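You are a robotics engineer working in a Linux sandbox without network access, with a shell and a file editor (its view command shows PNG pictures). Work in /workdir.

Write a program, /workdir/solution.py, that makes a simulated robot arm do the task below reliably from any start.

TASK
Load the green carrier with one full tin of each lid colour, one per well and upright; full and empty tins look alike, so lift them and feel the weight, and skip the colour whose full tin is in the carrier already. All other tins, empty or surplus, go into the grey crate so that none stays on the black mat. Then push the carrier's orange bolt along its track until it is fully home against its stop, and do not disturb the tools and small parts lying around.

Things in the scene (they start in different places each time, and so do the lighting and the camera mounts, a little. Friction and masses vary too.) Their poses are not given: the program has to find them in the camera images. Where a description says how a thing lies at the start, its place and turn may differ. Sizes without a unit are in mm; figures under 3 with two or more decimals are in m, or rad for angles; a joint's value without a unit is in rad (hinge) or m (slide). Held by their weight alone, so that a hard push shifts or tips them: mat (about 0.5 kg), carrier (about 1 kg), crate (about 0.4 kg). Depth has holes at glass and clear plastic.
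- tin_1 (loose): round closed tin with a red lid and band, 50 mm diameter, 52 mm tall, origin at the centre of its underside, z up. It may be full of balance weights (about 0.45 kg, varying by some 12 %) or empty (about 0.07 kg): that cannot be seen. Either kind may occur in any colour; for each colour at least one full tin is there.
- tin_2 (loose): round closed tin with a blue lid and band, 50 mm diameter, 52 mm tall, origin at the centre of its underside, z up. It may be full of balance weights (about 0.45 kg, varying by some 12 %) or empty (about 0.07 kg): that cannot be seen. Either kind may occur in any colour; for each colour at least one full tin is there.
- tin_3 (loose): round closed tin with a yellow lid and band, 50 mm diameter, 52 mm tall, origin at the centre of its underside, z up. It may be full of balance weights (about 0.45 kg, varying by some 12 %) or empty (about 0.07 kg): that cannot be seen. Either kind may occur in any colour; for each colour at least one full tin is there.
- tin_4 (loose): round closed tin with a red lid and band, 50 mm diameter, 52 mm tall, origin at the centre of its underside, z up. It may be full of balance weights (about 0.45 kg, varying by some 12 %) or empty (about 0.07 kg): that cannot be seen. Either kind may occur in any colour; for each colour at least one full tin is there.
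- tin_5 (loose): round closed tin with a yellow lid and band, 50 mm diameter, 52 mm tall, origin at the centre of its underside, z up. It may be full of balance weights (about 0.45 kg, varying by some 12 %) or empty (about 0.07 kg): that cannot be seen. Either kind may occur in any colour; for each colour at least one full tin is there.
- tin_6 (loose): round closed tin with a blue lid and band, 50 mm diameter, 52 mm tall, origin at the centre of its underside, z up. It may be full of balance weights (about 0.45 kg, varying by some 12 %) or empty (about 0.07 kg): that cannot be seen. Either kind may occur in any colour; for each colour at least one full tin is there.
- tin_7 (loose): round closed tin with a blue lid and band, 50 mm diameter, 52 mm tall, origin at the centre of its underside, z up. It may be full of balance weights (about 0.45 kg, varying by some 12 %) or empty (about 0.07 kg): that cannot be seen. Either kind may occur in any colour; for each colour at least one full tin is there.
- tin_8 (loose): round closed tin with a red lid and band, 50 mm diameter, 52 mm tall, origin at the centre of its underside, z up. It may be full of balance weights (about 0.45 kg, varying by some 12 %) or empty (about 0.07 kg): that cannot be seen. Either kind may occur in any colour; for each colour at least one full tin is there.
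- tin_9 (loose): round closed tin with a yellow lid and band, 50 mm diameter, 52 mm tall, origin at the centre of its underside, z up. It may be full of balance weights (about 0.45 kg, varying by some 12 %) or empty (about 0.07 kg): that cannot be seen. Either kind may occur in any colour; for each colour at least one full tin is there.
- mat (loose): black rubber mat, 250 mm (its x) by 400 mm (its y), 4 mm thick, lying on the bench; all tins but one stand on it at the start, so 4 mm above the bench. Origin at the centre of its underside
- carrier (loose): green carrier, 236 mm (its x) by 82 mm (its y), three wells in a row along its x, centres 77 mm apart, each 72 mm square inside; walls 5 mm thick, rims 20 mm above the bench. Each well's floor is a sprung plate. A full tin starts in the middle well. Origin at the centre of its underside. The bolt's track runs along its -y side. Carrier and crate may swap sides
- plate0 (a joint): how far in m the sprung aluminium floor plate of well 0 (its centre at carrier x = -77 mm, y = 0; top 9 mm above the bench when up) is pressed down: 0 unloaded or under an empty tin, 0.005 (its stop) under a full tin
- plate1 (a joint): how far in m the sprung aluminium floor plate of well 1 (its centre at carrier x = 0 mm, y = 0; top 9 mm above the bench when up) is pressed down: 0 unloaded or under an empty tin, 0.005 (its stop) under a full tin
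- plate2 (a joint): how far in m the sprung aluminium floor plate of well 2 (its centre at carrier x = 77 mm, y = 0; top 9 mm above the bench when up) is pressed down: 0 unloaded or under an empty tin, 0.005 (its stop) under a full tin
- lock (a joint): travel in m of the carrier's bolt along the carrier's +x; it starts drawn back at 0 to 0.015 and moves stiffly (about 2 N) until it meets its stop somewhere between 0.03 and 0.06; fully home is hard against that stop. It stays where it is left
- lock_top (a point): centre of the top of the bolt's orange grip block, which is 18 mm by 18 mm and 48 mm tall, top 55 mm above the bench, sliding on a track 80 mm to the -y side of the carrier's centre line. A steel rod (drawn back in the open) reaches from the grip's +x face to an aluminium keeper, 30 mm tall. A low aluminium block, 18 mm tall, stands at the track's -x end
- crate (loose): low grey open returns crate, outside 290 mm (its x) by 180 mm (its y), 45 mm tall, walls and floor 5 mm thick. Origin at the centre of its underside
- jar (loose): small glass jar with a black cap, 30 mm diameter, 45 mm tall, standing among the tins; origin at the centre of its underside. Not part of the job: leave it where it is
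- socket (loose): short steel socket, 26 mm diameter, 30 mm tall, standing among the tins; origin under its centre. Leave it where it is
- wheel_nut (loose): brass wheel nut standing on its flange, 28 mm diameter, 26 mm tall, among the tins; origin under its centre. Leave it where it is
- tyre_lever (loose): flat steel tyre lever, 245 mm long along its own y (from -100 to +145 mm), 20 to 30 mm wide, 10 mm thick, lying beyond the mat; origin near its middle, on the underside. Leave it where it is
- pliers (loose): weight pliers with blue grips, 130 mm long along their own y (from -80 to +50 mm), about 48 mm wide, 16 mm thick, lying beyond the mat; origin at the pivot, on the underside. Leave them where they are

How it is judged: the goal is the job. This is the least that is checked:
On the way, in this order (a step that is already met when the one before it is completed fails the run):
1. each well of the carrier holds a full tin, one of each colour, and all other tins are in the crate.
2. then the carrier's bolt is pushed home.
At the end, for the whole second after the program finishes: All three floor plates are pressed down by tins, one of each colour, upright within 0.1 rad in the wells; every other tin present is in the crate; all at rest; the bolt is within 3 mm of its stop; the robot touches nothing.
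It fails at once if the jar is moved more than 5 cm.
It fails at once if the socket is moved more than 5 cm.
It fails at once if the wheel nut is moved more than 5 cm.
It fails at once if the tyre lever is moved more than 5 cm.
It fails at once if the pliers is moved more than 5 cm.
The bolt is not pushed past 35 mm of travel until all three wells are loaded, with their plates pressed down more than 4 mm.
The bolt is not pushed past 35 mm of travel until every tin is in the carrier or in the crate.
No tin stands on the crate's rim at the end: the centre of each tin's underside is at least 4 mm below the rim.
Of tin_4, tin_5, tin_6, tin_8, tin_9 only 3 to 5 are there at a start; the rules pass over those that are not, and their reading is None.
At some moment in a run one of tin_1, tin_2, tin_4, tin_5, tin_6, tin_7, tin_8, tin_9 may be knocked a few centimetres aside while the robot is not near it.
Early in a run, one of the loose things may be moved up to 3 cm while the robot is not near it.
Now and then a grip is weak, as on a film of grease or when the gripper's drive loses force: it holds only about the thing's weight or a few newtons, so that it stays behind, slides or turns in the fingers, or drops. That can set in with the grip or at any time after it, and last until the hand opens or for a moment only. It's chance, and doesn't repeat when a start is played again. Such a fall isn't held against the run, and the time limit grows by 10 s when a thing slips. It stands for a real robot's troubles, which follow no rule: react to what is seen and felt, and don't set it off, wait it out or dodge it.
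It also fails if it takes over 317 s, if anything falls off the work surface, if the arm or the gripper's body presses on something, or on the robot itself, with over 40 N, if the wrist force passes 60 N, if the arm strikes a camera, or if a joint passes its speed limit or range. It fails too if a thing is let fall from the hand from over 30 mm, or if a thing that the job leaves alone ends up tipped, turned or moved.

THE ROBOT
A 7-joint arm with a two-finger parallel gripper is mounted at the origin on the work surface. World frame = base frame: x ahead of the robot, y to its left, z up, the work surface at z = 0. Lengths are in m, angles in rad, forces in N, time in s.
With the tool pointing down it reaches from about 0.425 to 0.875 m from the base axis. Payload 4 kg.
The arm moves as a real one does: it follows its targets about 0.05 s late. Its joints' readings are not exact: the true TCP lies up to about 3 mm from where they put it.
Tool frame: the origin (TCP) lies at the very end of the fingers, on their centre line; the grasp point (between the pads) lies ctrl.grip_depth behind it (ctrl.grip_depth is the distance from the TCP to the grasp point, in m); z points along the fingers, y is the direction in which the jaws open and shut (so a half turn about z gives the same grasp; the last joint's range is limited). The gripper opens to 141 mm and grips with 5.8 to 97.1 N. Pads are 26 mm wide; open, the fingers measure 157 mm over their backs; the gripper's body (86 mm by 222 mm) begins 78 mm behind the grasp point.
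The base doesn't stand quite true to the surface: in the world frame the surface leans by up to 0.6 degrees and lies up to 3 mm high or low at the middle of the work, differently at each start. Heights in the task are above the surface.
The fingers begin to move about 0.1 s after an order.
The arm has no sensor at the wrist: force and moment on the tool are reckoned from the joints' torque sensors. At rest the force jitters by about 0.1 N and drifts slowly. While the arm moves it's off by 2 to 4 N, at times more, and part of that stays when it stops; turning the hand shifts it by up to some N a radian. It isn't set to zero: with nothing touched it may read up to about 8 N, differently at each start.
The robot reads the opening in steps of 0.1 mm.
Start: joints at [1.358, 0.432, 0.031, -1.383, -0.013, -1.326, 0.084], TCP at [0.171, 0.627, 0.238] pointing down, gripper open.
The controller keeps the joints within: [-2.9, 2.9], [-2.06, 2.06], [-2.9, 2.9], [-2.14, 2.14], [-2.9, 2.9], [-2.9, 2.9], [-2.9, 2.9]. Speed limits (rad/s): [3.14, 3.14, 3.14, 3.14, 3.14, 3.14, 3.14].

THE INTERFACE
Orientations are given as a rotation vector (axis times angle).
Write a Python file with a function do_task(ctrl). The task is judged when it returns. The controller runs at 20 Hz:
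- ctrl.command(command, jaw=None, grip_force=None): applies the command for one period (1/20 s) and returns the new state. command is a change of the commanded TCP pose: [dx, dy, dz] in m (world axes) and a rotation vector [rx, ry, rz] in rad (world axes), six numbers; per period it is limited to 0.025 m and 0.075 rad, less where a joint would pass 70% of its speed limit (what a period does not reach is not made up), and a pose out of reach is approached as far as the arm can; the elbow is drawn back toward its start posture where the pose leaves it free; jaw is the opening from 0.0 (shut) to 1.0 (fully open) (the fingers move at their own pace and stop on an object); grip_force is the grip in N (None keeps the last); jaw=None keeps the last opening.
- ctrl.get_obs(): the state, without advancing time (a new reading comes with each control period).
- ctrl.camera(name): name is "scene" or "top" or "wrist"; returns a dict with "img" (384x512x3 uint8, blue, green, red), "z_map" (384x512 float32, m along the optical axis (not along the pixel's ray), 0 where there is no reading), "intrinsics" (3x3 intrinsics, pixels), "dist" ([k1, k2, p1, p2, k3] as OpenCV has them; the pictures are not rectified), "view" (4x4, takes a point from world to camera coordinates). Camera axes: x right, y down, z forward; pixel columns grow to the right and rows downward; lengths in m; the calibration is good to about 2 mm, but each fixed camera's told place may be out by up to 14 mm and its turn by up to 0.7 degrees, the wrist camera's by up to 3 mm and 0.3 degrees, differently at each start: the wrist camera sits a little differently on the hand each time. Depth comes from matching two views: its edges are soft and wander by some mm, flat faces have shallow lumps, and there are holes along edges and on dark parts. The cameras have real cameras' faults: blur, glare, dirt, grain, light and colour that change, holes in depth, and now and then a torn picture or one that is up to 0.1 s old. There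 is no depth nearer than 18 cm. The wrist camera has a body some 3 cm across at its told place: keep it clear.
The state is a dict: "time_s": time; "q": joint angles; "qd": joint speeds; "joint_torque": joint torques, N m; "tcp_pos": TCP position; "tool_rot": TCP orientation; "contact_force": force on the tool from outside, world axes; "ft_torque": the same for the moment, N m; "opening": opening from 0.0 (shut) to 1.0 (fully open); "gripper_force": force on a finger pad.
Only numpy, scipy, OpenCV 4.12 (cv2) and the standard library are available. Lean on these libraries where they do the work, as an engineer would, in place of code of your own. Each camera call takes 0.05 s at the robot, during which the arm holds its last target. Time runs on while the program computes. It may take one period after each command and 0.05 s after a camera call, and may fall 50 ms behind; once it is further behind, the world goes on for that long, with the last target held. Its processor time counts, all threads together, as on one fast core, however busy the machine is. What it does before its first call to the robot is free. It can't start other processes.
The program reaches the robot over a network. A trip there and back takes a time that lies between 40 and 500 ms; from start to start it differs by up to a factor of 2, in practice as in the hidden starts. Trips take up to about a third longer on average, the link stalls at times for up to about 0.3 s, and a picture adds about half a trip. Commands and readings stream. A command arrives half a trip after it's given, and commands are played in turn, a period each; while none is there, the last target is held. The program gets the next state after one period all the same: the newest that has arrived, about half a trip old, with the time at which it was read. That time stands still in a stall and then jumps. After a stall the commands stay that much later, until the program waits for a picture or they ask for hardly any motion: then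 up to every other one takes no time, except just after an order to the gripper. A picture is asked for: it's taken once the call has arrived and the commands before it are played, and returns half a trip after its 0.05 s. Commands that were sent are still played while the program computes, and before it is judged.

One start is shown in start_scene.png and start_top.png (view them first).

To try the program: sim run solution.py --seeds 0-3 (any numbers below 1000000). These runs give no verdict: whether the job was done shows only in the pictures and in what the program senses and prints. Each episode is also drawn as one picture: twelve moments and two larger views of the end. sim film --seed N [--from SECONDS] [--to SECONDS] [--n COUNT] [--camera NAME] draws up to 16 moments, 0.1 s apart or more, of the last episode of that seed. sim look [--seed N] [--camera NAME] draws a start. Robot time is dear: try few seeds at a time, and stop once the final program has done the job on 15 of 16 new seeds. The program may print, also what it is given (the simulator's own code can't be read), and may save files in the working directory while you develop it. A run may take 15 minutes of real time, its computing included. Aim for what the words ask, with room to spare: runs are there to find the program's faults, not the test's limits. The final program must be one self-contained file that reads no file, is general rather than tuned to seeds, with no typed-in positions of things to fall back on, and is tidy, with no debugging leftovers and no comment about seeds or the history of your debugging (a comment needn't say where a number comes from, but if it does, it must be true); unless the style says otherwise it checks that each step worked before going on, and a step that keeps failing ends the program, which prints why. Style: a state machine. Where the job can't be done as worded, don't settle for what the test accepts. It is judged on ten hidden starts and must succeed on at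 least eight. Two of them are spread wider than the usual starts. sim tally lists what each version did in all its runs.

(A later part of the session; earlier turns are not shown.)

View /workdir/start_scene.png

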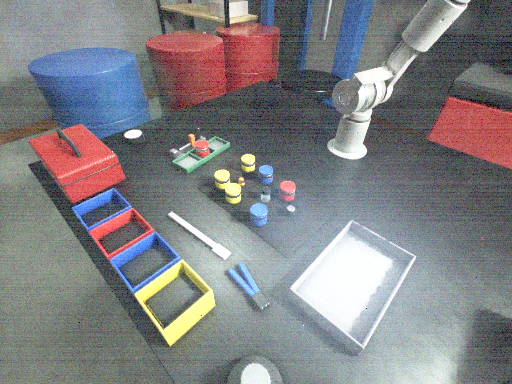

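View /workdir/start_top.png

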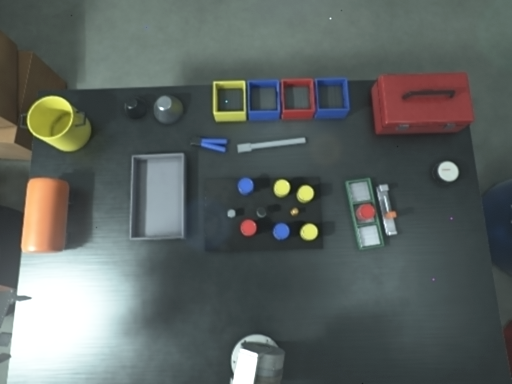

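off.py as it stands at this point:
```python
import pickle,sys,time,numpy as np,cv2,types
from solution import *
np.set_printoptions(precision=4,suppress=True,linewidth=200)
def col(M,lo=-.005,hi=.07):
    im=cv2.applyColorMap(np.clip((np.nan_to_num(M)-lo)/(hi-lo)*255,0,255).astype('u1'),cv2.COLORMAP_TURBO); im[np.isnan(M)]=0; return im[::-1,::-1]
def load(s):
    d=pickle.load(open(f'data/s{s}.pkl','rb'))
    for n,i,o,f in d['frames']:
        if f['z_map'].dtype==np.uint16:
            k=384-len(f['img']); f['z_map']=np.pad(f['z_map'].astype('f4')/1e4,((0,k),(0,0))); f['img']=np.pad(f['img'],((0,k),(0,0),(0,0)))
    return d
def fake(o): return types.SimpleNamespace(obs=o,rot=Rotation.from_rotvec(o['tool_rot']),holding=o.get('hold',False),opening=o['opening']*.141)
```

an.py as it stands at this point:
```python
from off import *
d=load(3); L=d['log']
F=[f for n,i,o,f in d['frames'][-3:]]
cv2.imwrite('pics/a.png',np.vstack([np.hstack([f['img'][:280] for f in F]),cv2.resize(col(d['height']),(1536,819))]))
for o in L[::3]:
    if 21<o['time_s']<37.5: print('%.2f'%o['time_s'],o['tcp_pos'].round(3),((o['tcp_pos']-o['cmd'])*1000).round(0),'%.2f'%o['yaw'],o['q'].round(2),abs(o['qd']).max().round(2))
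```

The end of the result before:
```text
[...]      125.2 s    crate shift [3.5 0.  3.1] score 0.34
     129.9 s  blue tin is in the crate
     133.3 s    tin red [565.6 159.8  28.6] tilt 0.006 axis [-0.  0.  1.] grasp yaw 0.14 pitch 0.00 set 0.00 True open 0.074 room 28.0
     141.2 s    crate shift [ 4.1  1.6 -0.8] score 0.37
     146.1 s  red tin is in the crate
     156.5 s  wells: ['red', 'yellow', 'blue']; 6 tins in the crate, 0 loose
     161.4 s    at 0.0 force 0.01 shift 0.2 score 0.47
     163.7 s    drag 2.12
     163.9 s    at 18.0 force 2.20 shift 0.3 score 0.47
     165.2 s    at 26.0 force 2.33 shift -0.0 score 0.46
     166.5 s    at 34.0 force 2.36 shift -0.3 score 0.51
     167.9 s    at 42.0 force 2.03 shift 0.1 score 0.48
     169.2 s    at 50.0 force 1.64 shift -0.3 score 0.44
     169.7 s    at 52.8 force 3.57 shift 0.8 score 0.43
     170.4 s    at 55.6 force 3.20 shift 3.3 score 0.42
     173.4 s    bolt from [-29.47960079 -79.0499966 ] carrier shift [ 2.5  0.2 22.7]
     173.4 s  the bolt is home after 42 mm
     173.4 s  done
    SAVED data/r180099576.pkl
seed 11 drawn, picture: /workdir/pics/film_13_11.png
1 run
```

```bash
cd /workdir; sim film --seed 5 --from 56 --to 69 --n 12 --camera wrist; cat > an.py <<'E'
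from off import *
d=load(5); L=d['log']
for o in L:
    if 66.6<o['time_s']<68: print('%.2f'%o['time_s'],o['tcp_pos'].round(4),((o['tcp_pos']-o['cmd'])*1000).round(1),o['contact_force'].round(1),o['ft_torque'].round(2),o['opening']*141,o['gripper_force'])
d=load(1); b=Bench(); ims=[]
for n,i,o,f in d['frames']:
    if n!='wrist': continue
    v=View(f,b,fake(o)); b.add(v)
    if 133<o['time_s']<140: ims.append(cv2.resize(col(Bench.raster(v.points)[120:370,540:790]),None,fx=3,fy=3,interpolation=0))
cv2.imwrite('pics/a.png',np.hstack(ims))
E
python3 an.py
```

View /workdir/pics/a.png

```text
picture: /workdir/pics/part_3_5.png
66.63 [0.6023 0.0874 0.0741] [-0.3 -0.5  6.8] [ 3.  -9.  -8.1] [-4.05  0.16 -2.44] 49.88381725021349 21.997130513191223
66.68 [0.6023 0.088  0.0699] [-0.4  0.1  6.8] [ 3.6 -8.2 -6.8] [-3.6  -0.14 -2.58] 49.88381725021349 21.996819376945496
66.73 [0.6023 0.088  0.0655] [-0.4  0.1  6.7] [ 2.6 -8.4 -7.9] [-3.96  0.24 -2.17] 49.88381725021349 21.997077763080597
66.78 [0.6023 0.0877 0.0611] [-0.4 -0.2  6.5] [ 1.9 -8.3 -9.1] [-4.2   0.5  -1.91] 49.88381725021349 21.997316479682922
66.83 [0.6023 0.0876 0.0569] [-0.4 -0.3  6.3] [ 1.1 -5.9 -7.9] [-3.62  0.44 -1.35] 49.88381725021349 21.996999979019165
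66.88 [0.6023 0.0876 0.0527] [-0.4 -0.3  6. ] [ 3.4 -7.  -6.4] [-3.28 -0.13 -2.14] 49.88381725021349 21.997259259223938
66.93 [0.6023 0.0876 0.0487] [-0.4 -0.3  5.8] [ 3.1 -7.8 -5.5] [-3.11 -0.31 -2.28] 49.88381725021349 21.99737638235092
66.98 [0.6023 0.0875 0.0449] [-0.4 -0.4  5.4] [ 2.2 -8.9 -7.1] [-3.64  0.06 -2.16] 49.88381725021349 21.99718862771988
67.03 [0.6023 0.0875 0.0412] [-0.4 -0.4  5. ] [ 2.5 -9.8 -5.8] [-3.44 -0.15 -2.34] 49.88381725021349 21.997515857219696
67.08 [0.6023 0.0875 0.0378] [-0.3 -0.4  4.6] [  1.7 -10.3  -6.3] [-3.66 -0.02 -2.34] 49.88381725021349 21.99706792831421
67.13 [0.6023 0.0875 0.0347] [-0.3 -0.4  4.1] [ 1.1 -9.3 -7.1] [-3.85  0.26 -1.98] 49.88381725021349 21.997295022010803
67.18 [0.6023 0.0875 0.0319] [-0.3 -0.4  3.6] [ 0.5 -9.7 -6. ] [-3.53  0.14 -1.83] 49.88381725021349 21.997306644916534
67.23 [0.6023 0.0875 0.0294] [-0.3 -0.4  3.1] [  1.  -10.3  -6.1] [-3.57  0.33 -1.81] 49.88381725021349 23.458243845234392
67.28 [0.6024 0.0886 0.0287] [-0.3  0.7  4. ] [ 1.6 -8.3  2.5] [-2.25  0.45 -2.23] 49.88381725021349 25.92329689909093
67.33 [0.6029 0.0908 0.0281] [0.3 2.9 4.8] [ 2.3 -7.4  4.1] [-1.81  0.39 -2.23] 49.88381725021349 26.493484563249012
67.38 [0.6037 0.0941 0.0274] [ 1.   6.2 -0.7] [ 2.9 -4.8 -0.6] [-2.3   0.35 -2.4 ] 49.88381725021349 25.721985531028473
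67.43 [0.6034 0.0947 0.0272] [ 0.7  6.8 -0.9] [ 1.9 -4.9  0.1] [-2.14  0.39 -2.36] 49.88381725021349 25.737801678344
67.48 [0.6029 0.0927 0.0276] [ 0.3  4.8 -0.5] [ 3.5 -6.2  3.7] [-1.81  0.24 -2.59] 49.88381725021349 26.69122943895502
67.53 [0.6031 0.0918 0.0277] [ 0.5  3.9 -0.4] [ 2.3 -5.7  3.4] [-1.67  0.46 -2.06] 49.990179333902645 10.81188547781494
67.58 [0.6035 0.0917 0.0281] [0.8 3.8 0. ] [ 2.9 -6.   5.7] [-1.25  0.15 -2.09] 53.71285226302305 3.1857547403342323
67.63 [0.6035 0.0917 0.0283] [0.9 3.9 0.2] [ 3.3 -5.5  5.9] [-1.17  0.11 -2.19] 58.286421861656706 3.509467984240473
67.68 [0.6034 0.0919 0.0283] [0.8 4.  0.2] [ 3.3 -5.2  5.3] [-1.25  0.16 -2.18] 60.09457728437233 3.401243384354302
67.73 [0.6033 0.092  0.0283] [0.6 4.1 0.1] [ 3.1 -4.8  5.1] [-1.28  0.19 -2.22] 60.62638770281811 3.5231894701914612
67.78 [0.6032 0.0921 0.0283] [ 0.6  4.2 -0.8] [ 3.2 -5.1  4.6] [-1.44  0.22 -2.22] 60.83911187019641 3.350198306272887
67.83 [0.6031 0.0918 0.0285] [ 0.5  3.9 -2.6] [ 3.2 -5.7  4.1] [-1.49  0.08 -2.23] 60.94547395388557 2.828062416906505
67.88 [0.6028 0.091  0.029 ] [ 0.1  3.1 -5.6] [ 4.8 -5.4  2. ] [-1.85 -0.06 -2.54] 60.94547395388557 2.1936974500204087
67.93 [0.6024 0.0892 0.0299] [-0.3  1.3 -9.5] [ 2.5 -7.3 -1.6] [-2.47  0.04 -2.  ] 60.94547395388557 0.6049226174218347
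67.98 [0.6021 0.0869 0.0325] [ -0.6  -1.  -12.8] [ 2.  -7.1 -4.3] [-2.97  0.21 -1.87] 60.94547395388557 0.0
```

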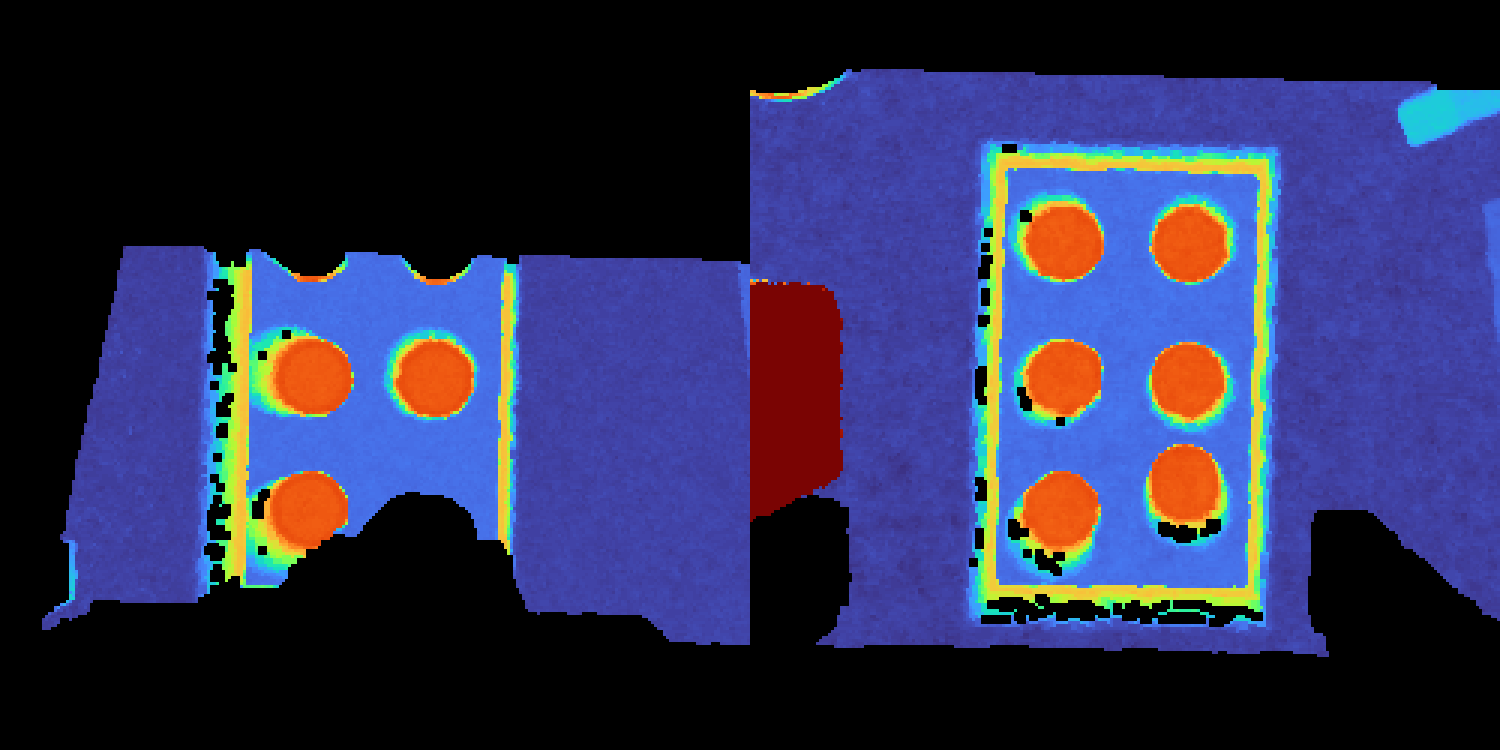

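View /workdir/pics/part_3_5.png

```bash
cd /workdir; sim film --seed 5 --from 64 --to 69 --n 4 --camera scene; cat > an.py <<'E'
from off import *
import copy
for s in (1,2,11):
    d=load(s); b=Bench(); V=[]
    for n,i,o,f in d['frames']:
        if n!='wrist': continue
        v=View(f,b,fake(o)); b.add(v); V.append((o,v))
    for name,mk in (('crate',lambda:Box("crate", (0.1425, 0.0875), (), (0.028, 0.050))),('carrier',lambda:Box("carrier", (0.1155, 0.0385), (-0.0385, 0.0385), (0.0135, 0.026)))):
        ref=mk(); ref.locate(np.vstack([v.points for o,v in V[:4]]),.2); r2=mk(); r2.locate(np.vstack([v.points[v.solid] for o,v in V[:4]]),.0); print(s,name,ref.xy,ref.score,r2.xy,r2.score)
        for o,v in V[4:]:
            if gap(o['tcp_pos'],ref.xy)<.13 and o['tcp_pos'][2]<.3:
                out=''
                for P in (v.points,v.points[v.solid]):
                    x=copy.deepcopy(ref); x.locate(P,0); out+=' | %s %.2f'%(((np.r_[x.xy,x.yaw]-np.r_[ref.xy,ref.yaw])*1000).round(1),x.score)
                print('  %.0f'%o['time_s'],o['hold'],out)
E
python3 an.py
```

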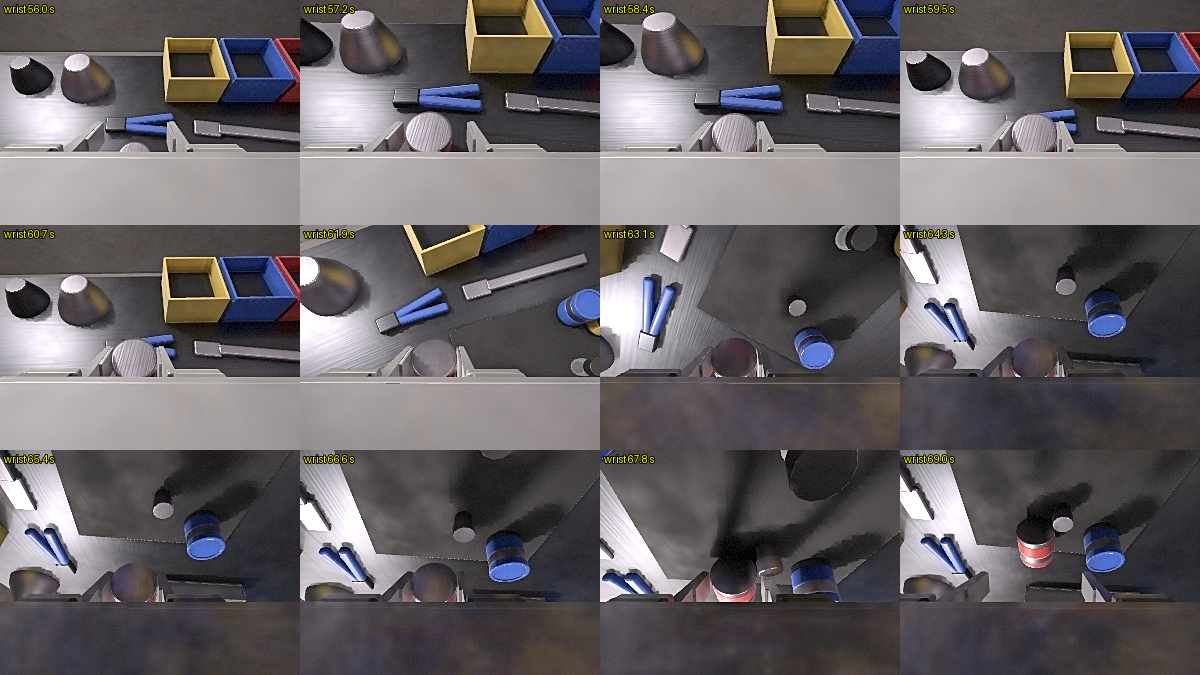

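```text
picture: /workdir/pics/part_4_5.png
1 crate [0.5361 0.4263] 0.76528823 [0.5362 0.4254] 0.46130946
  59 True  | [0.3 4.  0.9] 0.48 | [0.5 4.2 0.9] 0.26
  64 False  | [1.  2.5 1.5] 0.77 | [1.1 2.5 2.1] 0.32
  74 True  | [0.3 4.1 1.4] 0.47 | [0.6 4.3 2. ] 0.26
  78 False  | [1.1 2.6 2.6] 0.76 | [1.1 2.6 1.8] 0.32
  89 True  | [2.6 4.3 0.8] 0.35 | [1.2 4.6 3.6] 0.18
  94 False  | [1.  2.6 3.6] 0.76 | [1.1 2.6 2.8] 0.33
  104 True  | [1.4 1.4 5.5] 0.26 | [1.5 0.9 4.1] 0.15
  109 False  | [1.  2.5 1.9] 0.75 | [1.  2.4 0.9] 0.33
  119 True  | [-0.   2.1  5.4] 0.45 | [0.2 1.6 4.1] 0.26
  124 False  | [0.9 2.6 1.7] 0.78 | [1.2 2.4 2.5] 0.34
  134 True  | [23.1  2.2  4.8] 0.31 | [0.  2.1 5.5] 0.17
  139 False  | [1.5 2.3 1.6] 0.75 | [1.9 2.4 2.3] 0.33
1 carrier [ 0.5316 -0.3635] 0.67786324 [ 0.5319 -0.3633] 0.60206795
  13 False  | [ 0.5 -0.1  3.1] 0.60 | [ 0.7 -0.1  2.8] 0.39
  26 True  | [0.9 0.1 2.5] 0.43 | [0.9 0.1 2.1] 0.30
  31 False  | [ 0.3 -0.3  6.3] 0.58 | [ 0.6 -0.4  6.2] 0.37
  44 True  | [ 1.4 -0.4 10.1] 0.16 | [ 1.4 -0.5 11.3] 0.10
  48 False  | [-1.7  3.1 50.8] 0.53 | [-1.5  3.1 50.9] 0.35
  150 False  | [-2.1  3.  51.6] 0.54 | [-1.9  3.  52. ] 0.34
  153 False  | [-0.9  2.7 49.9] 0.37 | [-0.6  2.5 52. ] 0.27
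  155 False  | [-0.4  2.7 50.8] 0.39 | [-0.2  2.5 51.6] 0.28
  156 False  | [-1.2  2.6 49.9] 0.46 | [-0.8  2.4 51.2] 0.34
  158 False  | [-1.3  2.5 50.5] 0.44 | [-1.1  2.4 50.3] 0.30
  158 False  | [-1.   2.5 50.4] 0.42 | [-1.   2.3 49.4] 0.29
  159 False  | [-1.   2.5 48.7] 0.39 | [-1.   2.4 48.7] 0.27
  160 False  | [-1.3  2.6 48.1] 0.36 | [-1.2  2.3 49.3] 0.25
  161 False  | [ 0.7  2.4 63.5] 0.37 | [ 0.8  2.1 64.6] 0.24
  163 False  | [ 0.   2.7 69.2] 0.54 | [ 0.2  2.7 68.6] 0.34
2 crate [ 0.5725 -0.4282] 0.7412849 [ 0.5727 -0.4278] 0.42752314
  29 True  | [1.7 0.5 2.2] 0.27 | [1.7 0.2 1. ] 0.14
  33 False  | [ 0.7  0.7 -0.3] 0.75 | [ 1.   0.7 -2.4] 0.33
  61 True  | [0.6 1.  2. ] 0.48 | [0.8 0.5 1.5] 0.27
  65 False  | [ 0.8  0.8 -2.1] 0.76 | [ 1.2  0.7 -2.4] 0.34
  75 True  | [ 2.2  2.8 -2.8] 0.26 | [ 2.2  2.8 -1.3] 0.14
  80 False  | [ 0.8  1.  -2.6] 0.77 | [ 1.2  0.8 -2.1] 0.35
  90 True  | [ 2.   2.6 -2.1] 0.27 | [ 1.9  2.7 -0.3] 0.15
  97 False  | [ 0.8  0.8 -1.9] 0.76 | [ 1.1  0.8 -2.1] 0.33
  110 True  | [ 4.3  1.8 -2.3] 0.35 | [ 4.4  2.1 -1.8] 0.20
  115 False  | [ 0.9  0.7 -2.9] 0.74 | [ 1.3  0.8 -0.4] 0.34
2 carrier [0.4815 0.4529] 0.66017437 [0.4817 0.4528] 0.5854906
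  16 False  | [-0.5  2.6  2.8] 0.60 | [-0.2  2.4  3. ] 0.41
  45 True  | [-1.   3.3  3.3] 0.40 | [-0.9  3.3  3.4] 0.28
  50 False  | [-0.7  2.3  3.9] 0.59 | [-0.6  2.3  4.2] 0.37
  126 True  | [-0.9  3.2  1.1] 0.17 | [-1.   2.9  4.8] 0.10
  131 False  | [-0.7  2.2  1.3] 0.56 | [-0.6  2.2  0.9] 0.37
  145 False  | [-0.5  2.5  4.8] 0.58 | [-0.3  2.5  5.4] 0.37
  148 False  | [-1.   3.6  4. ] 0.44 | [-1.   3.3  3.9] 0.30
  151 False  | [-0.6  3.3  5.6] 0.44 | [-0.6  3.   6.6] 0.29
  152 False  | [-1.4  3.4  6.3] 0.46 | [-1.2  3.1  7.3] 0.30
  153 False  | [-1.2  3.3  6.9] 0.49 | [-1.1  3.1  7. ] 0.33
  155 False  | [-1.   3.2  9.7] 0.44 | [-1.1  3.   8.6] 0.29
  156 False  | [-0.8  3.4  8.5] 0.41 | [-0.7  3.1  9.7] 0.26
  156 False  | [ 1.4  3.3 27.5] 0.41 | [ 1.5  3.  28.3] 0.26
  159 False  | [ 2.1  2.1 24.7] 0.52 | [ 2.3  2.1 25.2] 0.35
11 crate [ 0.4615 -0.4504] 0.79953426 [ 0.4617 -0.4497] 0.5131551
  44 True  | [ 2.1 -0.9  2.3] 0.29 | [ 2.1 -1.4  1.9] 0.15
  48 False  | [ 0.9 -0.5 -2.2] 0.81 | [ 1.1 -0.6 -1.1] 0.35
  58 True  | [ 0.5 -0.6  1.1] 0.46 | [ 0.7 -1.1  0.6] 0.27
  63 False  | [ 0.9 -0.5 -0.4] 0.80 | [ 1.  -0.7  0.3] 0.34
  91 True  | [ 4.7 -0.4  3.4] 0.35 | [ 4.7 -1.1  1.9] 0.20
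  97 False  | [ 0.9 -0.3  0. ] 0.79 | [ 1.1 -0.5 -0.8] 0.33
  108 True  | [ 4.5 -0.4  2.4] 0.35 | [ 4.2 -1.   2.6] 0.20
  114 False  | [ 0.8 -0.3 -1.9] 0.77 | [ 1.2 -0.5 -1.8] 0.35
  125 True  | [ 4.3 -0.5  1.4] 0.34 | [ 4.2 -1.1  0.8] 0.20
  130 False  | [ 0.8 -0.5 -2. ] 0.77 | [ 1.2 -0.6 -1. ] 0.35
  141 True  | [ 5.   1.2 -3. ] 0.37 | [ 5.   1.3 -2.1] 0.20
  146 False  | [ 0.9 -0.4 -0.9] 0.80 | [ 1.1 -0.5 -2.2] 0.36
11 carrier [0.4693 0.4067] 0.6177923 [0.4696 0.4065] 0.56179774
  15 False  | [-0.5  4.1  0.9] 0.62 | [-0.4  3.9  1.1] 0.40
  28 True  | [-1.1  5.4  0.6] 0.41 | [-1.   5.3  0. ] 0.29
  32 False  | [-1.   4.1  0.4] 0.61 | [-0.9  4.   0.6] 0.37
  76 True  | [-0.3  5.   0.9] 0.16 | [-0.3  4.7  3.4] 0.11
  81 False  | [-1.1  4.1 -0.5] 0.59 | [-1.  4.  0.] 0.36
  158 False  | [-0.9  4.3 -1.5] 0.55 | [-0.8  4.2 -1.4] 0.35
  161 False  | [-1.   5.1  5.2] 0.47 | [-1.   4.9  5.1] 0.29
  164 False  | [-0.9  5.1  6. ] 0.46 | [-0.8  4.8  7.2] 0.27
  165 False  | [-0.9  5.   7.4] 0.46 | [-0.7  4.7  8.4] 0.26
  167 False  | [-1.2  4.9  8.4] 0.51 | [-1.2  4.7  8. ] 0.31
  168 False  | [-1.2  5.   6.7] 0.48 | [-1.2  4.7  8.1] 0.29
  169 False  | [-1.3  4.9  7.2] 0.45 | [-1.3  4.7  7. ] 0.27
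  170 False  | [-0.8  5.2  8.1] 0.43 | [-0.8  4.9  9.2] 0.27
  170 False  | [ 1.3  5.4 26.4] 0.41 | [ 1.3  5.1 27. ] 0.26
  173 False  | [ 1.6  4.4 20.9] 0.56 | [ 1.7  4.3 21.8] 0.35
```

```bash
cd /workdir; sed -n 1,28p data/out1.txt; cat > an.py <<'E'
from off import *
d=load(1); L=d['log']
for o in L:
    if 43.2<o['time_s']<47.5: print('%.2f'%o['time_s'],o['tcp_pos'].round(4),((o['tcp_pos']-o['cmd'])*1000).round(1),o['contact_force'].round(1),o['ft_torque'].round(2),'%.1f %.1f'%(o['opening']*141,o['gripper_force']))
E
python3 an.py;  sim film --seed 1 --from 44.5 --to 47.5 --n 12 --camera wrist; grep -h held data/out{1,2,4,11}.txt
```

```text
seed 1: ran (164.9 s, 1.4 s of it while the program computed)
  peaks (forces smoothed over 0.04 s; joint_speed as a share of its limit): {'wrist_N': 6.51, 'joint_speed': 0.32}
  printed:
      10.8 s    carrier [ 0.53164128 -0.36353479] 0.125 0.68 [0.51 0.  ] crate [0.53606449 0.42631771] -0.026 0.77
      13.4 s    well 1: yellow underside 3.6 tilt 0.004 at [ 2.8 -1.9]
      13.4 s  yellow is loaded already; to sort: blue, red, red, red, blue, yellow, yellow, blue
      16.5 s    tin red [617.3 121.1  28.7] tilt 0.003 axis [-0.  0.  1.] grasp yaw 0.06 pitch 0.00 set 0.00 True open 0.074 room 28.0
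      22.8 s  red tin weighs 4.7 N: full
      26.1 s    held [0.3 0.1 3.3] [ 0.003 -0.003 -1.   ] share 0.99 n 3518 expected [0. 0. 3.] [-0.002 -0.003 -1.   ]
      26.1 s    carrier shift [ 0.4  0.2 -1. ] score 0.42
      28.6 s    set down short 0.0 pitch -0.00
      31.3 s    well 0: red underside 3.6 tilt 0.006 at [-76.8   1.5]
      31.3 s    well 1: yellow underside 3.5 tilt 0.010 at [ 3.  -2.1]
      31.3 s  red is loaded in well 0
      33.9 s    tin blue [472.5 107.   28.7] tilt 0.007 axis [-0.    0.01  1.  ] grasp yaw 0.09 pitch 0.00 set 0.00 True open 0.074 room 22.8
      40.2 s  blue tin weighs 4.5 N: full
      43.5 s    held [0.7 0.2 3. ] [ 0.012 -0.005 -1.   ] share 0.99 n 3471 expected [0.1 0.1 3. ] [-0.004 -0.006 -1.   ]
      43.5 s    carrier shift [ 1.1 -0.1  4.4] score 0.15
      46.0 s    set down short 0.0 pitch -0.01
      48.4 s    well 0: red underside 3.8 tilt 0.002 at [-77.2   1.7]
      48.4 s    well 1: yellow underside 3.6 tilt 0.003 at [ 2.9 -2.4]
      48.4 s    well 2: blue underside 3.7 tilt 0.003 at [66.5 10.8]
      48.4 s  blue is loaded in well 2
      50.8 s    tin yellow [611.5  23.8  28.6] tilt 0.009 axis [-0.01 -0.    1.  ] grasp yaw 0.04 pitch 0.00 set 0.00 True open 0.074 room 29.6
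      59.0 s    held [-0.4 -0.4  3.8] [-0.006 -0.003 -1.   ] share 0.98 n 3683 expected [0.1 0.  3. ] [-0.009 -0.    -1.   ]
      59.0 s    crate shift [ 0.4  4.1 -1.6] score 0.48
      61.7 s    set down short 0.0 pitch 0.01
      64.2 s  yellow tin is in the crate
43.25 [ 0.5942 -0.3551  0.1105] [ 0.8  0.7 -0.7] [-4.7 -2.4 -5.6] [-0.09  0.16 -0.27] 49.8 22.0
43.30 [ 0.5944 -0.3552  0.1104] [ 1.   0.7 -0.8] [-4.4 -2.3 -5.7] [-0.09  0.17 -0.26] 49.8 22.0
43.35 [ 0.5945 -0.3552  0.1102] [ 1.1  0.6 -1. ] [-4.4 -2.7 -5.8] [-0.1   0.17 -0.26] 49.8 22.0
43.40 [ 0.5947 -0.3553  0.1101] [ 1.3  0.6 -1.1] [-4.1 -2.7 -5.9] [-0.1   0.16 -0.27] 49.8 22.0
43.45 [ 0.5949 -0.3554  0.1099] [ 1.5  0.5 -1.3] [-3.6 -2.4 -6.3] [-0.09  0.16 -0.24] 49.8 22.0
43.50 [ 0.5949 -0.3554  0.1097] [ 1.5  0.4 -1.5] [-2.6 -2.9 -6.2] [-0.11  0.11 -0.25] 49.8 22.0
43.67 [ 0.5945 -0.3554  0.1103] [ 0.4  0.3 -0.3] [-2.5 -3.  -7.2] [-0.1   0.24 -0.29] 49.8 22.0
43.72 [ 0.5945 -0.3554  0.1105] [-0.2  0.2 -0.1] [-2.1 -3.3 -7.4] [-0.1   0.25 -0.3 ] 49.8 22.0
43.77 [ 0.5944 -0.3552  0.1107] [-1.5  0.2  0.1] [-2.1 -3.7 -7.4] [-0.11  0.25 -0.32] 49.8 22.0
43.82 [ 0.5944 -0.3549  0.1109] [-3.4  0.3  0.2] [-1.1 -3.7 -6. ] [-0.15  0.15 -0.29] 49.8 22.0
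43.87 [ 0.5945 -0.3542  0.1105] [-5.6  0.7 -0.1] [-1.8 -4.8 -6.2] [-0.2   0.14 -0.38] 49.8 22.0
43.92 [ 0.5952 -0.3533  0.1103] [-7.4  1.3 -0.3] [-3.9 -4.4 -5.7] [-0.12  0.24 -0.42] 49.8 22.0
43.97 [ 0.5974 -0.3528  0.111 ] [-7.4  1.5  0.4] [-4.6 -3.9 -5.4] [-0.12  0.16 -0.38] 49.8 22.0
44.02 [ 0.6008 -0.3528  0.1125] [-5.9  1.3  1.8] [-3.5 -3.4 -4.5] [-0.1   0.13 -0.35] 49.8 22.0
44.07 [ 0.6043 -0.353   0.1135] [-3.7  0.8  2.9] [-2.9 -2.8 -5.6] [-0.1   0.15 -0.26] 49.8 22.0
44.12 [ 0.6072 -0.3532  0.1136] [-1.3  0.6  3. ] [-2.8 -4.2 -3.9] [-0.15 -0.03 -0.37] 49.8 22.0
44.17 [ 0.6093 -0.3533  0.1133] [0.7 0.5 2.7] [-2.  -3.4 -5.5] [-0.13  0.05 -0.31] 49.8 22.0
44.22 [ 0.6101 -0.353   0.113 ] [1.5 0.8 2.4] [-2.7 -3.2 -5.4] [-0.11  0.11 -0.29] 49.8 22.0
44.27 [ 0.61   -0.3526  0.1126] [1.4 1.2 2.1] [-2.7 -3.1 -6.6] [-0.1   0.18 -0.28] 49.8 22.0
44.32 [ 0.6094 -0.3521  0.1123] [0.9 1.6 2.1] [-1.7 -3.6 -7. ] [-0.1   0.21 -0.3 ] 49.8 22.0
44.37 [ 0.6089 -0.3519  0.112 ] [0.3 1.9 2.4] [-3.6 -2.8 -7.3] [-0.07  0.29 -0.29] 49.8 22.0
44.42 [ 0.6094 -0.3524  0.1117] [0.8 1.4 3. ] [-3.5 -2.8 -5.7] [-0.12  0.11 -0.27] 49.8 22.0
44.47 [ 0.6094 -0.3528  0.1113] [0.8 1.  3.8] [-2.8 -2.5 -4.9] [-0.13  0.07 -0.24] 49.8 22.0
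44.52 [ 0.6097 -0.3533  0.1107] [1.1 0.5 4.8] [-3.2 -2.8 -6.7] [-0.04  0.34 -0.29] 49.8 22.0
44.57 [ 0.6104 -0.3542  0.1098] [ 1.8 -0.4  5.8] [-1.7 -4.6 -6.8] [-0.14  0.26 -0.39] 49.8 22.0
44.62 [ 0.6105 -0.3547  0.108 ] [ 1.9 -1.   6.4] [-1.8 -3.6 -7.3] [-0.1   0.27 -0.28] 49.8 22.0
44.67 [ 0.6099 -0.355   0.1056] [ 1.3 -1.2  6.6] [-1.2 -3.5 -6.8] [-0.11  0.22 -0.3 ] 49.8 22.0
44.72 [ 0.609  -0.355   0.1028] [ 0.4 -1.2  6.8] [-3.2 -3.5 -6.7] [-0.08  0.3  -0.32] 49.8 22.0
44.77 [ 0.6085 -0.355   0.0997] [-0.1 -1.2  7. ] [-3.  -3.9 -7.4] [-0.13  0.35 -0.33] 49.8 22.0
44.82 [ 0.6086 -0.3546  0.0964] [ 0.  -0.8  7.3] [-1.6 -4.  -5.7] [-0.13  0.13 -0.32] 49.8 22.0
44.87 [ 0.6087 -0.3542  0.0928] [ 0.1 -0.4  7.5] [-2.4 -5.6 -4. ] [-0.18  0.01 -0.49] 49.8 22.0
44.92 [ 0.6088 -0.3539  0.089 ] [ 0.2 -0.1  7.7] [-2.7 -4.8 -4.2] [-0.16  0.03 -0.43] 49.8 22.0
44.97 [ 0.6087 -0.3537  0.0851] [0.2 0.  7.8] [-1.9 -4.3 -4.4] [-0.16  0.02 -0.38] 49.8 22.0
45.02 [ 0.6087 -0.3536  0.0811] [0.1 0.2 7.9] [-2.5 -3.9 -4.1] [-0.15  0.03 -0.35] 49.8 22.0
45.07 [ 0.6087 -0.3535  0.0769] [0.1 0.3 7.8] [-3.  -2.7 -6.3] [-0.09  0.22 -0.27] 49.8 22.0
45.12 [ 0.6087 -0.3534  0.0728] [0.1 0.4 7.7] [-3.2 -4.1 -6.2] [-0.13  0.19 -0.38] 49.8 22.0
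45.17 [ 0.6087 -0.3533  0.0686] [0.1 0.4 7.5] [-2.7 -3.5 -4.5] [-0.14  0.04 -0.33] 49.8 22.0
45.22 [ 0.6087 -0.3533  0.0645] [0.1 0.5 7.3] [-3.4 -3.  -4.2] [-0.12  0.04 -0.28] 49.8 22.0
45.27 [ 0.6087 -0.3532  0.0606] [0.1 0.5 6.9] [-2.9 -3.1 -4.5] [-0.12  0.03 -0.28] 49.8 22.0
45.32 [ 0.6087 -0.3532  0.0569] [0.1 0.5 6.5] [-0.3 -3.1 -5.4] [-0.11  0.05 -0.25] 49.8 22.0
45.37 [ 0.6087 -0.3532  0.0533] [0.1 0.5 6. ] [ 0.1 -1.9 -5.4] [-0.08  0.05 -0.16] 49.8 22.0
45.42 [ 0.6087 -0.3532  0.0501] [0.1 0.5 5.4] [-0.5 -3.3 -4.8] [-0.12  0.01 -0.28] 49.8 22.0
45.47 [ 0.6087 -0.3532  0.0472] [0.1 0.5 4.8] [-1.2 -3.1 -5.9] [-0.11  0.11 -0.27] 49.8 22.0
45.52 [ 0.6087 -0.3532  0.0446] [0.1 0.5 4.2] [-2.7 -3.3 -6.8] [-0.11  0.19 -0.29] 49.8 22.0
45.57 [ 0.6087 -0.3533  0.0424] [0.1 0.5 3.5] [-2.1 -3.8 -6.2] [-0.13  0.15 -0.33] 49.8 22.0
45.62 [ 0.6087 -0.3533  0.0405] [0.1 0.5 2.9] [-3.2 -3.9 -5.8] [-0.13  0.13 -0.36] 49.8 22.0
45.67 [ 0.6087 -0.3533  0.039 ] [0.1 0.5 2.3] [-3.2 -4.1 -5.9] [-0.14  0.15 -0.37] 49.8 22.0
45.72 [ 0.6088 -0.3533  0.0382] [0.2 0.5 2. ] [-2.8 -5.  -3.8] [-0.07  0.22 -0.47] 49.8 22.0
45.77 [ 0.6089 -0.3533  0.0376] [0.3 0.4 1.7] [-2.9 -5.  -3.7] [-0.07  0.23 -0.49] 49.8 22.0
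45.82 [ 0.6089 -0.3534  0.0371] [0.3 0.4 1.3] [-2.5 -4.9 -3.3] [-0.06  0.2  -0.45] 49.8 22.0
45.87 [ 0.6089 -0.3534  0.0368] [0.3 0.4 1.1] [-3.1 -4.7 -3.2] [-0.06  0.21 -0.45] 49.8 22.0
45.92 [ 0.6089 -0.3534  0.0367] [0.3 0.4 0.9] [-3.5 -4.2 -2.7] [-0.05  0.22 -0.43] 49.8 22.0
45.97 [ 0.6089 -0.3534  0.0366] [0.3 0.4 0.8] [-3.4 -4.1 -2.8] [-0.06  0.2  -0.41] 49.8 22.0
46.02 [ 0.6089 -0.3534  0.0364] [0.3 0.4 0.7] [-3.7 -4.3 -3.3] [-0.06  0.22 -0.43] 49.8 22.0
46.07 [ 0.6089 -0.3534  0.0363] [0.3 0.4 0.6] [-4.1 -4.3 -3.3] [-0.06  0.22 -0.42] 49.8 22.0
46.12 [ 0.6089 -0.3534  0.0362] [0.3 0.4 0.4] [-3.7 -4.1 -3.5] [-0.07  0.21 -0.39] 49.8 22.0
46.17 [ 0.6091 -0.3537  0.0364] [0.5 0.1 0.6] [-4.6 -5.1 -0.8] [-0.14  0.16 -0.47] 52.9 0.0
46.22 [ 0.6091 -0.3539  0.0363] [ 0.5 -0.2  0.5] [-4.  -5.3 -1.3] [-0.17  0.17 -0.5 ] 57.8 0.0
46.27 [ 0.609  -0.3539  0.0362] [ 0.4 -0.1  0.4] [-4.6 -4.9 -0.8] [-0.13  0.18 -0.48] 59.9 0.0
46.32 [ 0.6091 -0.3539  0.0362] [ 0.5 -0.1  0.3] [-4.3 -4.6 -0.5] [-0.16  0.11 -0.44] 60.6 0.0
46.37 [ 0.609  -0.3537  0.036 ] [ 0.4  0.1 -0.7] [-3.7 -5.3 -0.5] [-0.16  0.09 -0.48] 60.8 0.0
46.42 [ 0.609  -0.3537  0.0359] [ 0.4  0.1 -2.8] [-3.9 -5.3 -0.3] [-0.16  0.09 -0.5 ] 60.9 0.0
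46.47 [ 0.6091 -0.3536  0.0359] [ 0.5  0.1 -6.1] [-3.5 -4.9  0.1] [-0.17  0.06 -0.45] 60.9 0.0
46.52 [ 0.6086 -0.3533  0.0365] [ -0.    0.5 -10.1] [-2.5 -6.  -2.5] [-0.17  0.12 -0.51] 60.9 0.0
46.57 [ 0.6075 -0.3527  0.0391] [ -1.1   1.1 -13.4] [-2.4 -5.8 -3.7] [-0.15  0.21 -0.5 ] 60.9 0.0
46.62 [ 0.606  -0.3519  0.0438] [ -2.6   1.9 -15.6] [-3.4 -5.5 -3.3] [-0.15  0.21 -0.49] 61.1 0.0
46.67 [ 0.6056 -0.3517  0.0504] [ -3.    2.  -16.5] [-2.7 -2.6 -3.1] [-0.07  0.25 -0.27] 61.1 0.0
46.72 [ 0.6064 -0.3522  0.0584] [ -2.2   1.5 -16.2] [-1.7 -3.3 -1.9] [-0.1   0.13 -0.28] 61.1 0.0
46.77 [ 0.6072 -0.3526  0.067 ] [ -1.4   1.1 -15. ] [-0.7 -3.  -2.3] [-0.08  0.17 -0.25] 61.1 0.0
46.82 [ 0.6078 -0.353   0.0756] [ -0.8   0.8 -13.3] [-2.7 -3.8 -1. ] [-0.12  0.14 -0.32] 61.1 0.0
46.87 [ 0.6083 -0.3532  0.0837] [ -0.3   0.6 -11.2] [-1.1 -2.1 -1.4] [-0.07  0.14 -0.18] 61.1 0.0
46.92 [ 0.6086 -0.3534  0.0909] [-0.   0.4 -8.7] [-1.6 -2.4 -1.3] [-0.07  0.19 -0.2 ] 61.1 0.0
46.97 [ 0.6088 -0.3535  0.0969] [ 0.2  0.3 -6. ] [-2.9 -4.8 -0.9] [-0.13  0.2  -0.41] 61.1 0.0
47.02 [ 0.6089 -0.3535  0.1015] [ 0.3  0.3 -3.3] [-2.3 -3.6 -0.8] [-0.11  0.15 -0.33] 61.1 0.0
47.07 [ 0.6089 -0.3535  0.1045] [ 0.4  0.3 -1.1] [-3.1 -3.6 -0.9] [-0.1   0.18 -0.32] 61.1 0.0
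47.12 [ 0.6089 -0.3534  0.1061] [0.3 0.3 0.3] [-2.4 -2.5 -1.1] [-0.08  0.18 -0.23] 61.1 0.0
47.17 [ 0.6088 -0.3533  0.1065] [0.3 0.5 0.7] [-2.8 -2.6 -1.6] [-0.08  0.22 -0.26] 61.1 0.0
47.22 [ 0.6087 -0.3532  0.1064] [ 1.1  0.8 -0.3] [-2.8 -3.2 -2.5] [-0.08  0.24 -0.29] 61.1 0.0
47.27 [ 0.6086 -0.3533  0.1066] [ 3.2  1.2 -2.1] [-2.6 -3.2 -3.1] [-0.08  0.21 -0.29] 61.1 0.0
47.32 [ 0.6084 -0.3535  0.1078] [ 6.6  1.8 -4.2] [-2.8 -3.2 -4.5] [-0.06  0.32 -0.31] 64.1 0.0
47.37 [ 0.6079 -0.354   0.1105] [11.5  2.5 -6.4] [-2.3 -3.8 -3.1] [-0.1   0.19 -0.35] 69.8 0.0
47.42 [ 0.6057 -0.3541  0.1144] [16.5  3.9 -9. ] [-0.6 -5.6 -1.6] [-0.2  -0.06 -0.44] 76.5 0.0
47.47 [ 0.6004 -0.353   0.1194] [ 19.8   6.6 -11.7] [-1.3 -3.5 -1.6] [-0.1  -0.02 -0.32] 83.4 0.0
picture: /workdir/pics/part_5_1.png
      26.1 s    held [0.3 0.1 3.3] [ 0.003 -0.003 -1.   ] share 0.99 n 3518 expected [0. 0. 3.] [-0.002 -0.003 -1.   ]
      43.5 s    held [0.7 0.2 3. ] [ 0.012 -0.005 -1.   ] share 0.99 n 3471 expected [0.1 0.1 3. ] [-0.004 -0.006 -1.   ]
      59.0 s    held [-0.4 -0.4  3.8] [-0.006 -0.003 -1.   ] share 0.98 n 3683 expected [0.1 0.  3. ] [-0.009 -0.    -1.   ]
      73.6 s    held [0.3 0.  3.6] [ 0.006 -0.013 -1.   ] share 0.99 n 3674 expected [0.1 0.  3. ] [-0.004 -0.001 -1.   ]
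      89.3 s    held [ 0.6 -0.2  3.2] [ 0.004 -0.01  -1.   ] share 0.98 n 3563 expected [ 0.1 -0.   3. ] [-0.004  0.001 -1.   ]
     104.3 s    held [-0.2  0.   3.6] [ 0.004 -0.006 -1.   ] share 0.98 n 3616 expected [0.1 0.  3. ] [-0.004 -0.003 -1.   ]
     119.3 s    held [0.2 0.1 3.3] [ 0.004 -0.006 -1.   ] share 0.99 n 3559 expected [0.  0.1 3. ] [-0.002 -0.005 -1.   ]
     133.9 s    held [0.6 0.1 2.9] [ 0.008 -0.008 -1.   ] share 0.99 n 3453 expected [0. 0. 3.] [-0.    -0.003 -1.   ]
      28.9 s    held [ 0.4 -0.   3.3] [ 0.002  0.003 -1.   ] share 0.99 n 3485 expected [0. 0. 3.] [-0.003 -0.001 -1.   ]
      45.1 s    held [-0.5 -0.1  2.6] [ 0.003  0.004 -1.   ] share 0.99 n 3355 expected [0.1 0.  3. ] [-0.009 -0.001 -1.   ]
      61.0 s    held [1.3 0.9 3.1] [-0.     0.005 -1.   ] share 0.99 n 3535 expected [0. 0. 3.] [-0.001 -0.003 -1.   ]
      74.6 s    held [0.  0.1 2.8] [ 0.004  0.003 -1.   ] share 0.99 n 3390 expected [0.  0.1 3. ] [-0.003 -0.008 -1.   ]
      89.9 s    held [ 1.3 -0.4  2.2] [ 0.001  0.001 -1.   ] share 0.99 n 3371 expected [ 0.1 -0.   3. ] [-0.004  0.001 -1.   ]
     109.9 s    held [0.  0.  2.9] [-0.003  0.009 -1.   ] share 1.00 n 3477 expected [0. 0. 3.] [-0.002 -0.002 -1.   ]
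     126.2 s    held [ 0.8 -0.1  2.5] [-0.003  0.004 -1.   ] share 0.99 n 3345 expected [0. 0. 3.] [-0.003 -0.    -1.   ]
      28.2 s    held [0.9 0.1 3.3] [-0.001 -0.003 -1.   ] share 0.99 n 3000 expected [-0. -0.  3.] [ 0.002  0.    -1.   ]
      43.7 s    held [1.1 0.4 3.5] [-0.006 -0.002 -1.   ] share 1.00 n 3082 expected [ 0.  -0.1  3. ] [-0.001  0.008 -1.   ]
      57.6 s    held [0.6 0.3 2.8] [ 0.003  0.003 -1.   ] share 1.00 n 2877 expected [ 0. -0.  3.] [-0.003  0.003 -1.   ]
      73.9 s    held [1.6 0.5 2.9] [-0.096 -0.003 -0.995] share 1.00 n 2512 expected [1.5 0.  2.9] [-0.103 -0.002 -0.995]
      89.8 s    held [1.4 0.6 2.8] [-0.003 -0.    -1.   ] share 1.00 n 2893 expected [-0.  0.  3.] [ 0.002 -0.001 -1.   ]
     104.6 s    held [0.7 0.4 3.2] [-0.012 -0.003 -1.   ] share 1.00 n 3051 expected [0. 0. 3.] [-0.003 -0.003 -1.   ]
      27.8 s    held [1.3 1.2 4. ] [ 0.001 -0.004 -1.   ] share 0.99 n 3656 expected [0.  0.1 3. ] [-0.002 -0.008 -1.   ]
      44.1 s    held [1.7 0.8 4. ] [-0.005 -0.004 -1.   ] share 0.99 n 3624 expected [0.1 0.  3. ] [-0.009 -0.002 -1.   ]
      58.1 s    held [1.9 0.3 3.4] [-0.004 -0.006 -1.   ] share 0.99 n 3544 expected [0.  0.1 3. ] [-0.002 -0.007 -1.   ]
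      75.7 s    held [0.  0.2 3.3] [-0.005 -0.008 -1.   ] share 0.99 n 3483 expected [0.  0.2 3. ] [-0.002 -0.014 -1.   ]
      90.9 s    held [0.4 0.1 3.7] [-0.003 -0.003 -1.   ] share 0.98 n 3549 expected [0.1 0.1 3. ] [-0.006 -0.007 -1.   ]
     108.5 s    held [0.  0.1 3.1] [-0.002 -0.002 -1.   ] share 0.99 n 3535 expected [0.  0.1 3. ] [-0.001 -0.007 -1.   ]
     125.2 s    held [0.1 0.1 3.2] [-0.004 -0.004 -1.   ] share 0.98 n 3508 expected [0.1 0.1 3. ] [-0.005 -0.004 -1.   ]
     141.2 s    held [0.1 0.1 2.9] [-0.003 -0.004 -1.   ] share 0.98 n 3460 expected [0.1 0.1 3. ] [-0.004 -0.005 -1.   ]
```

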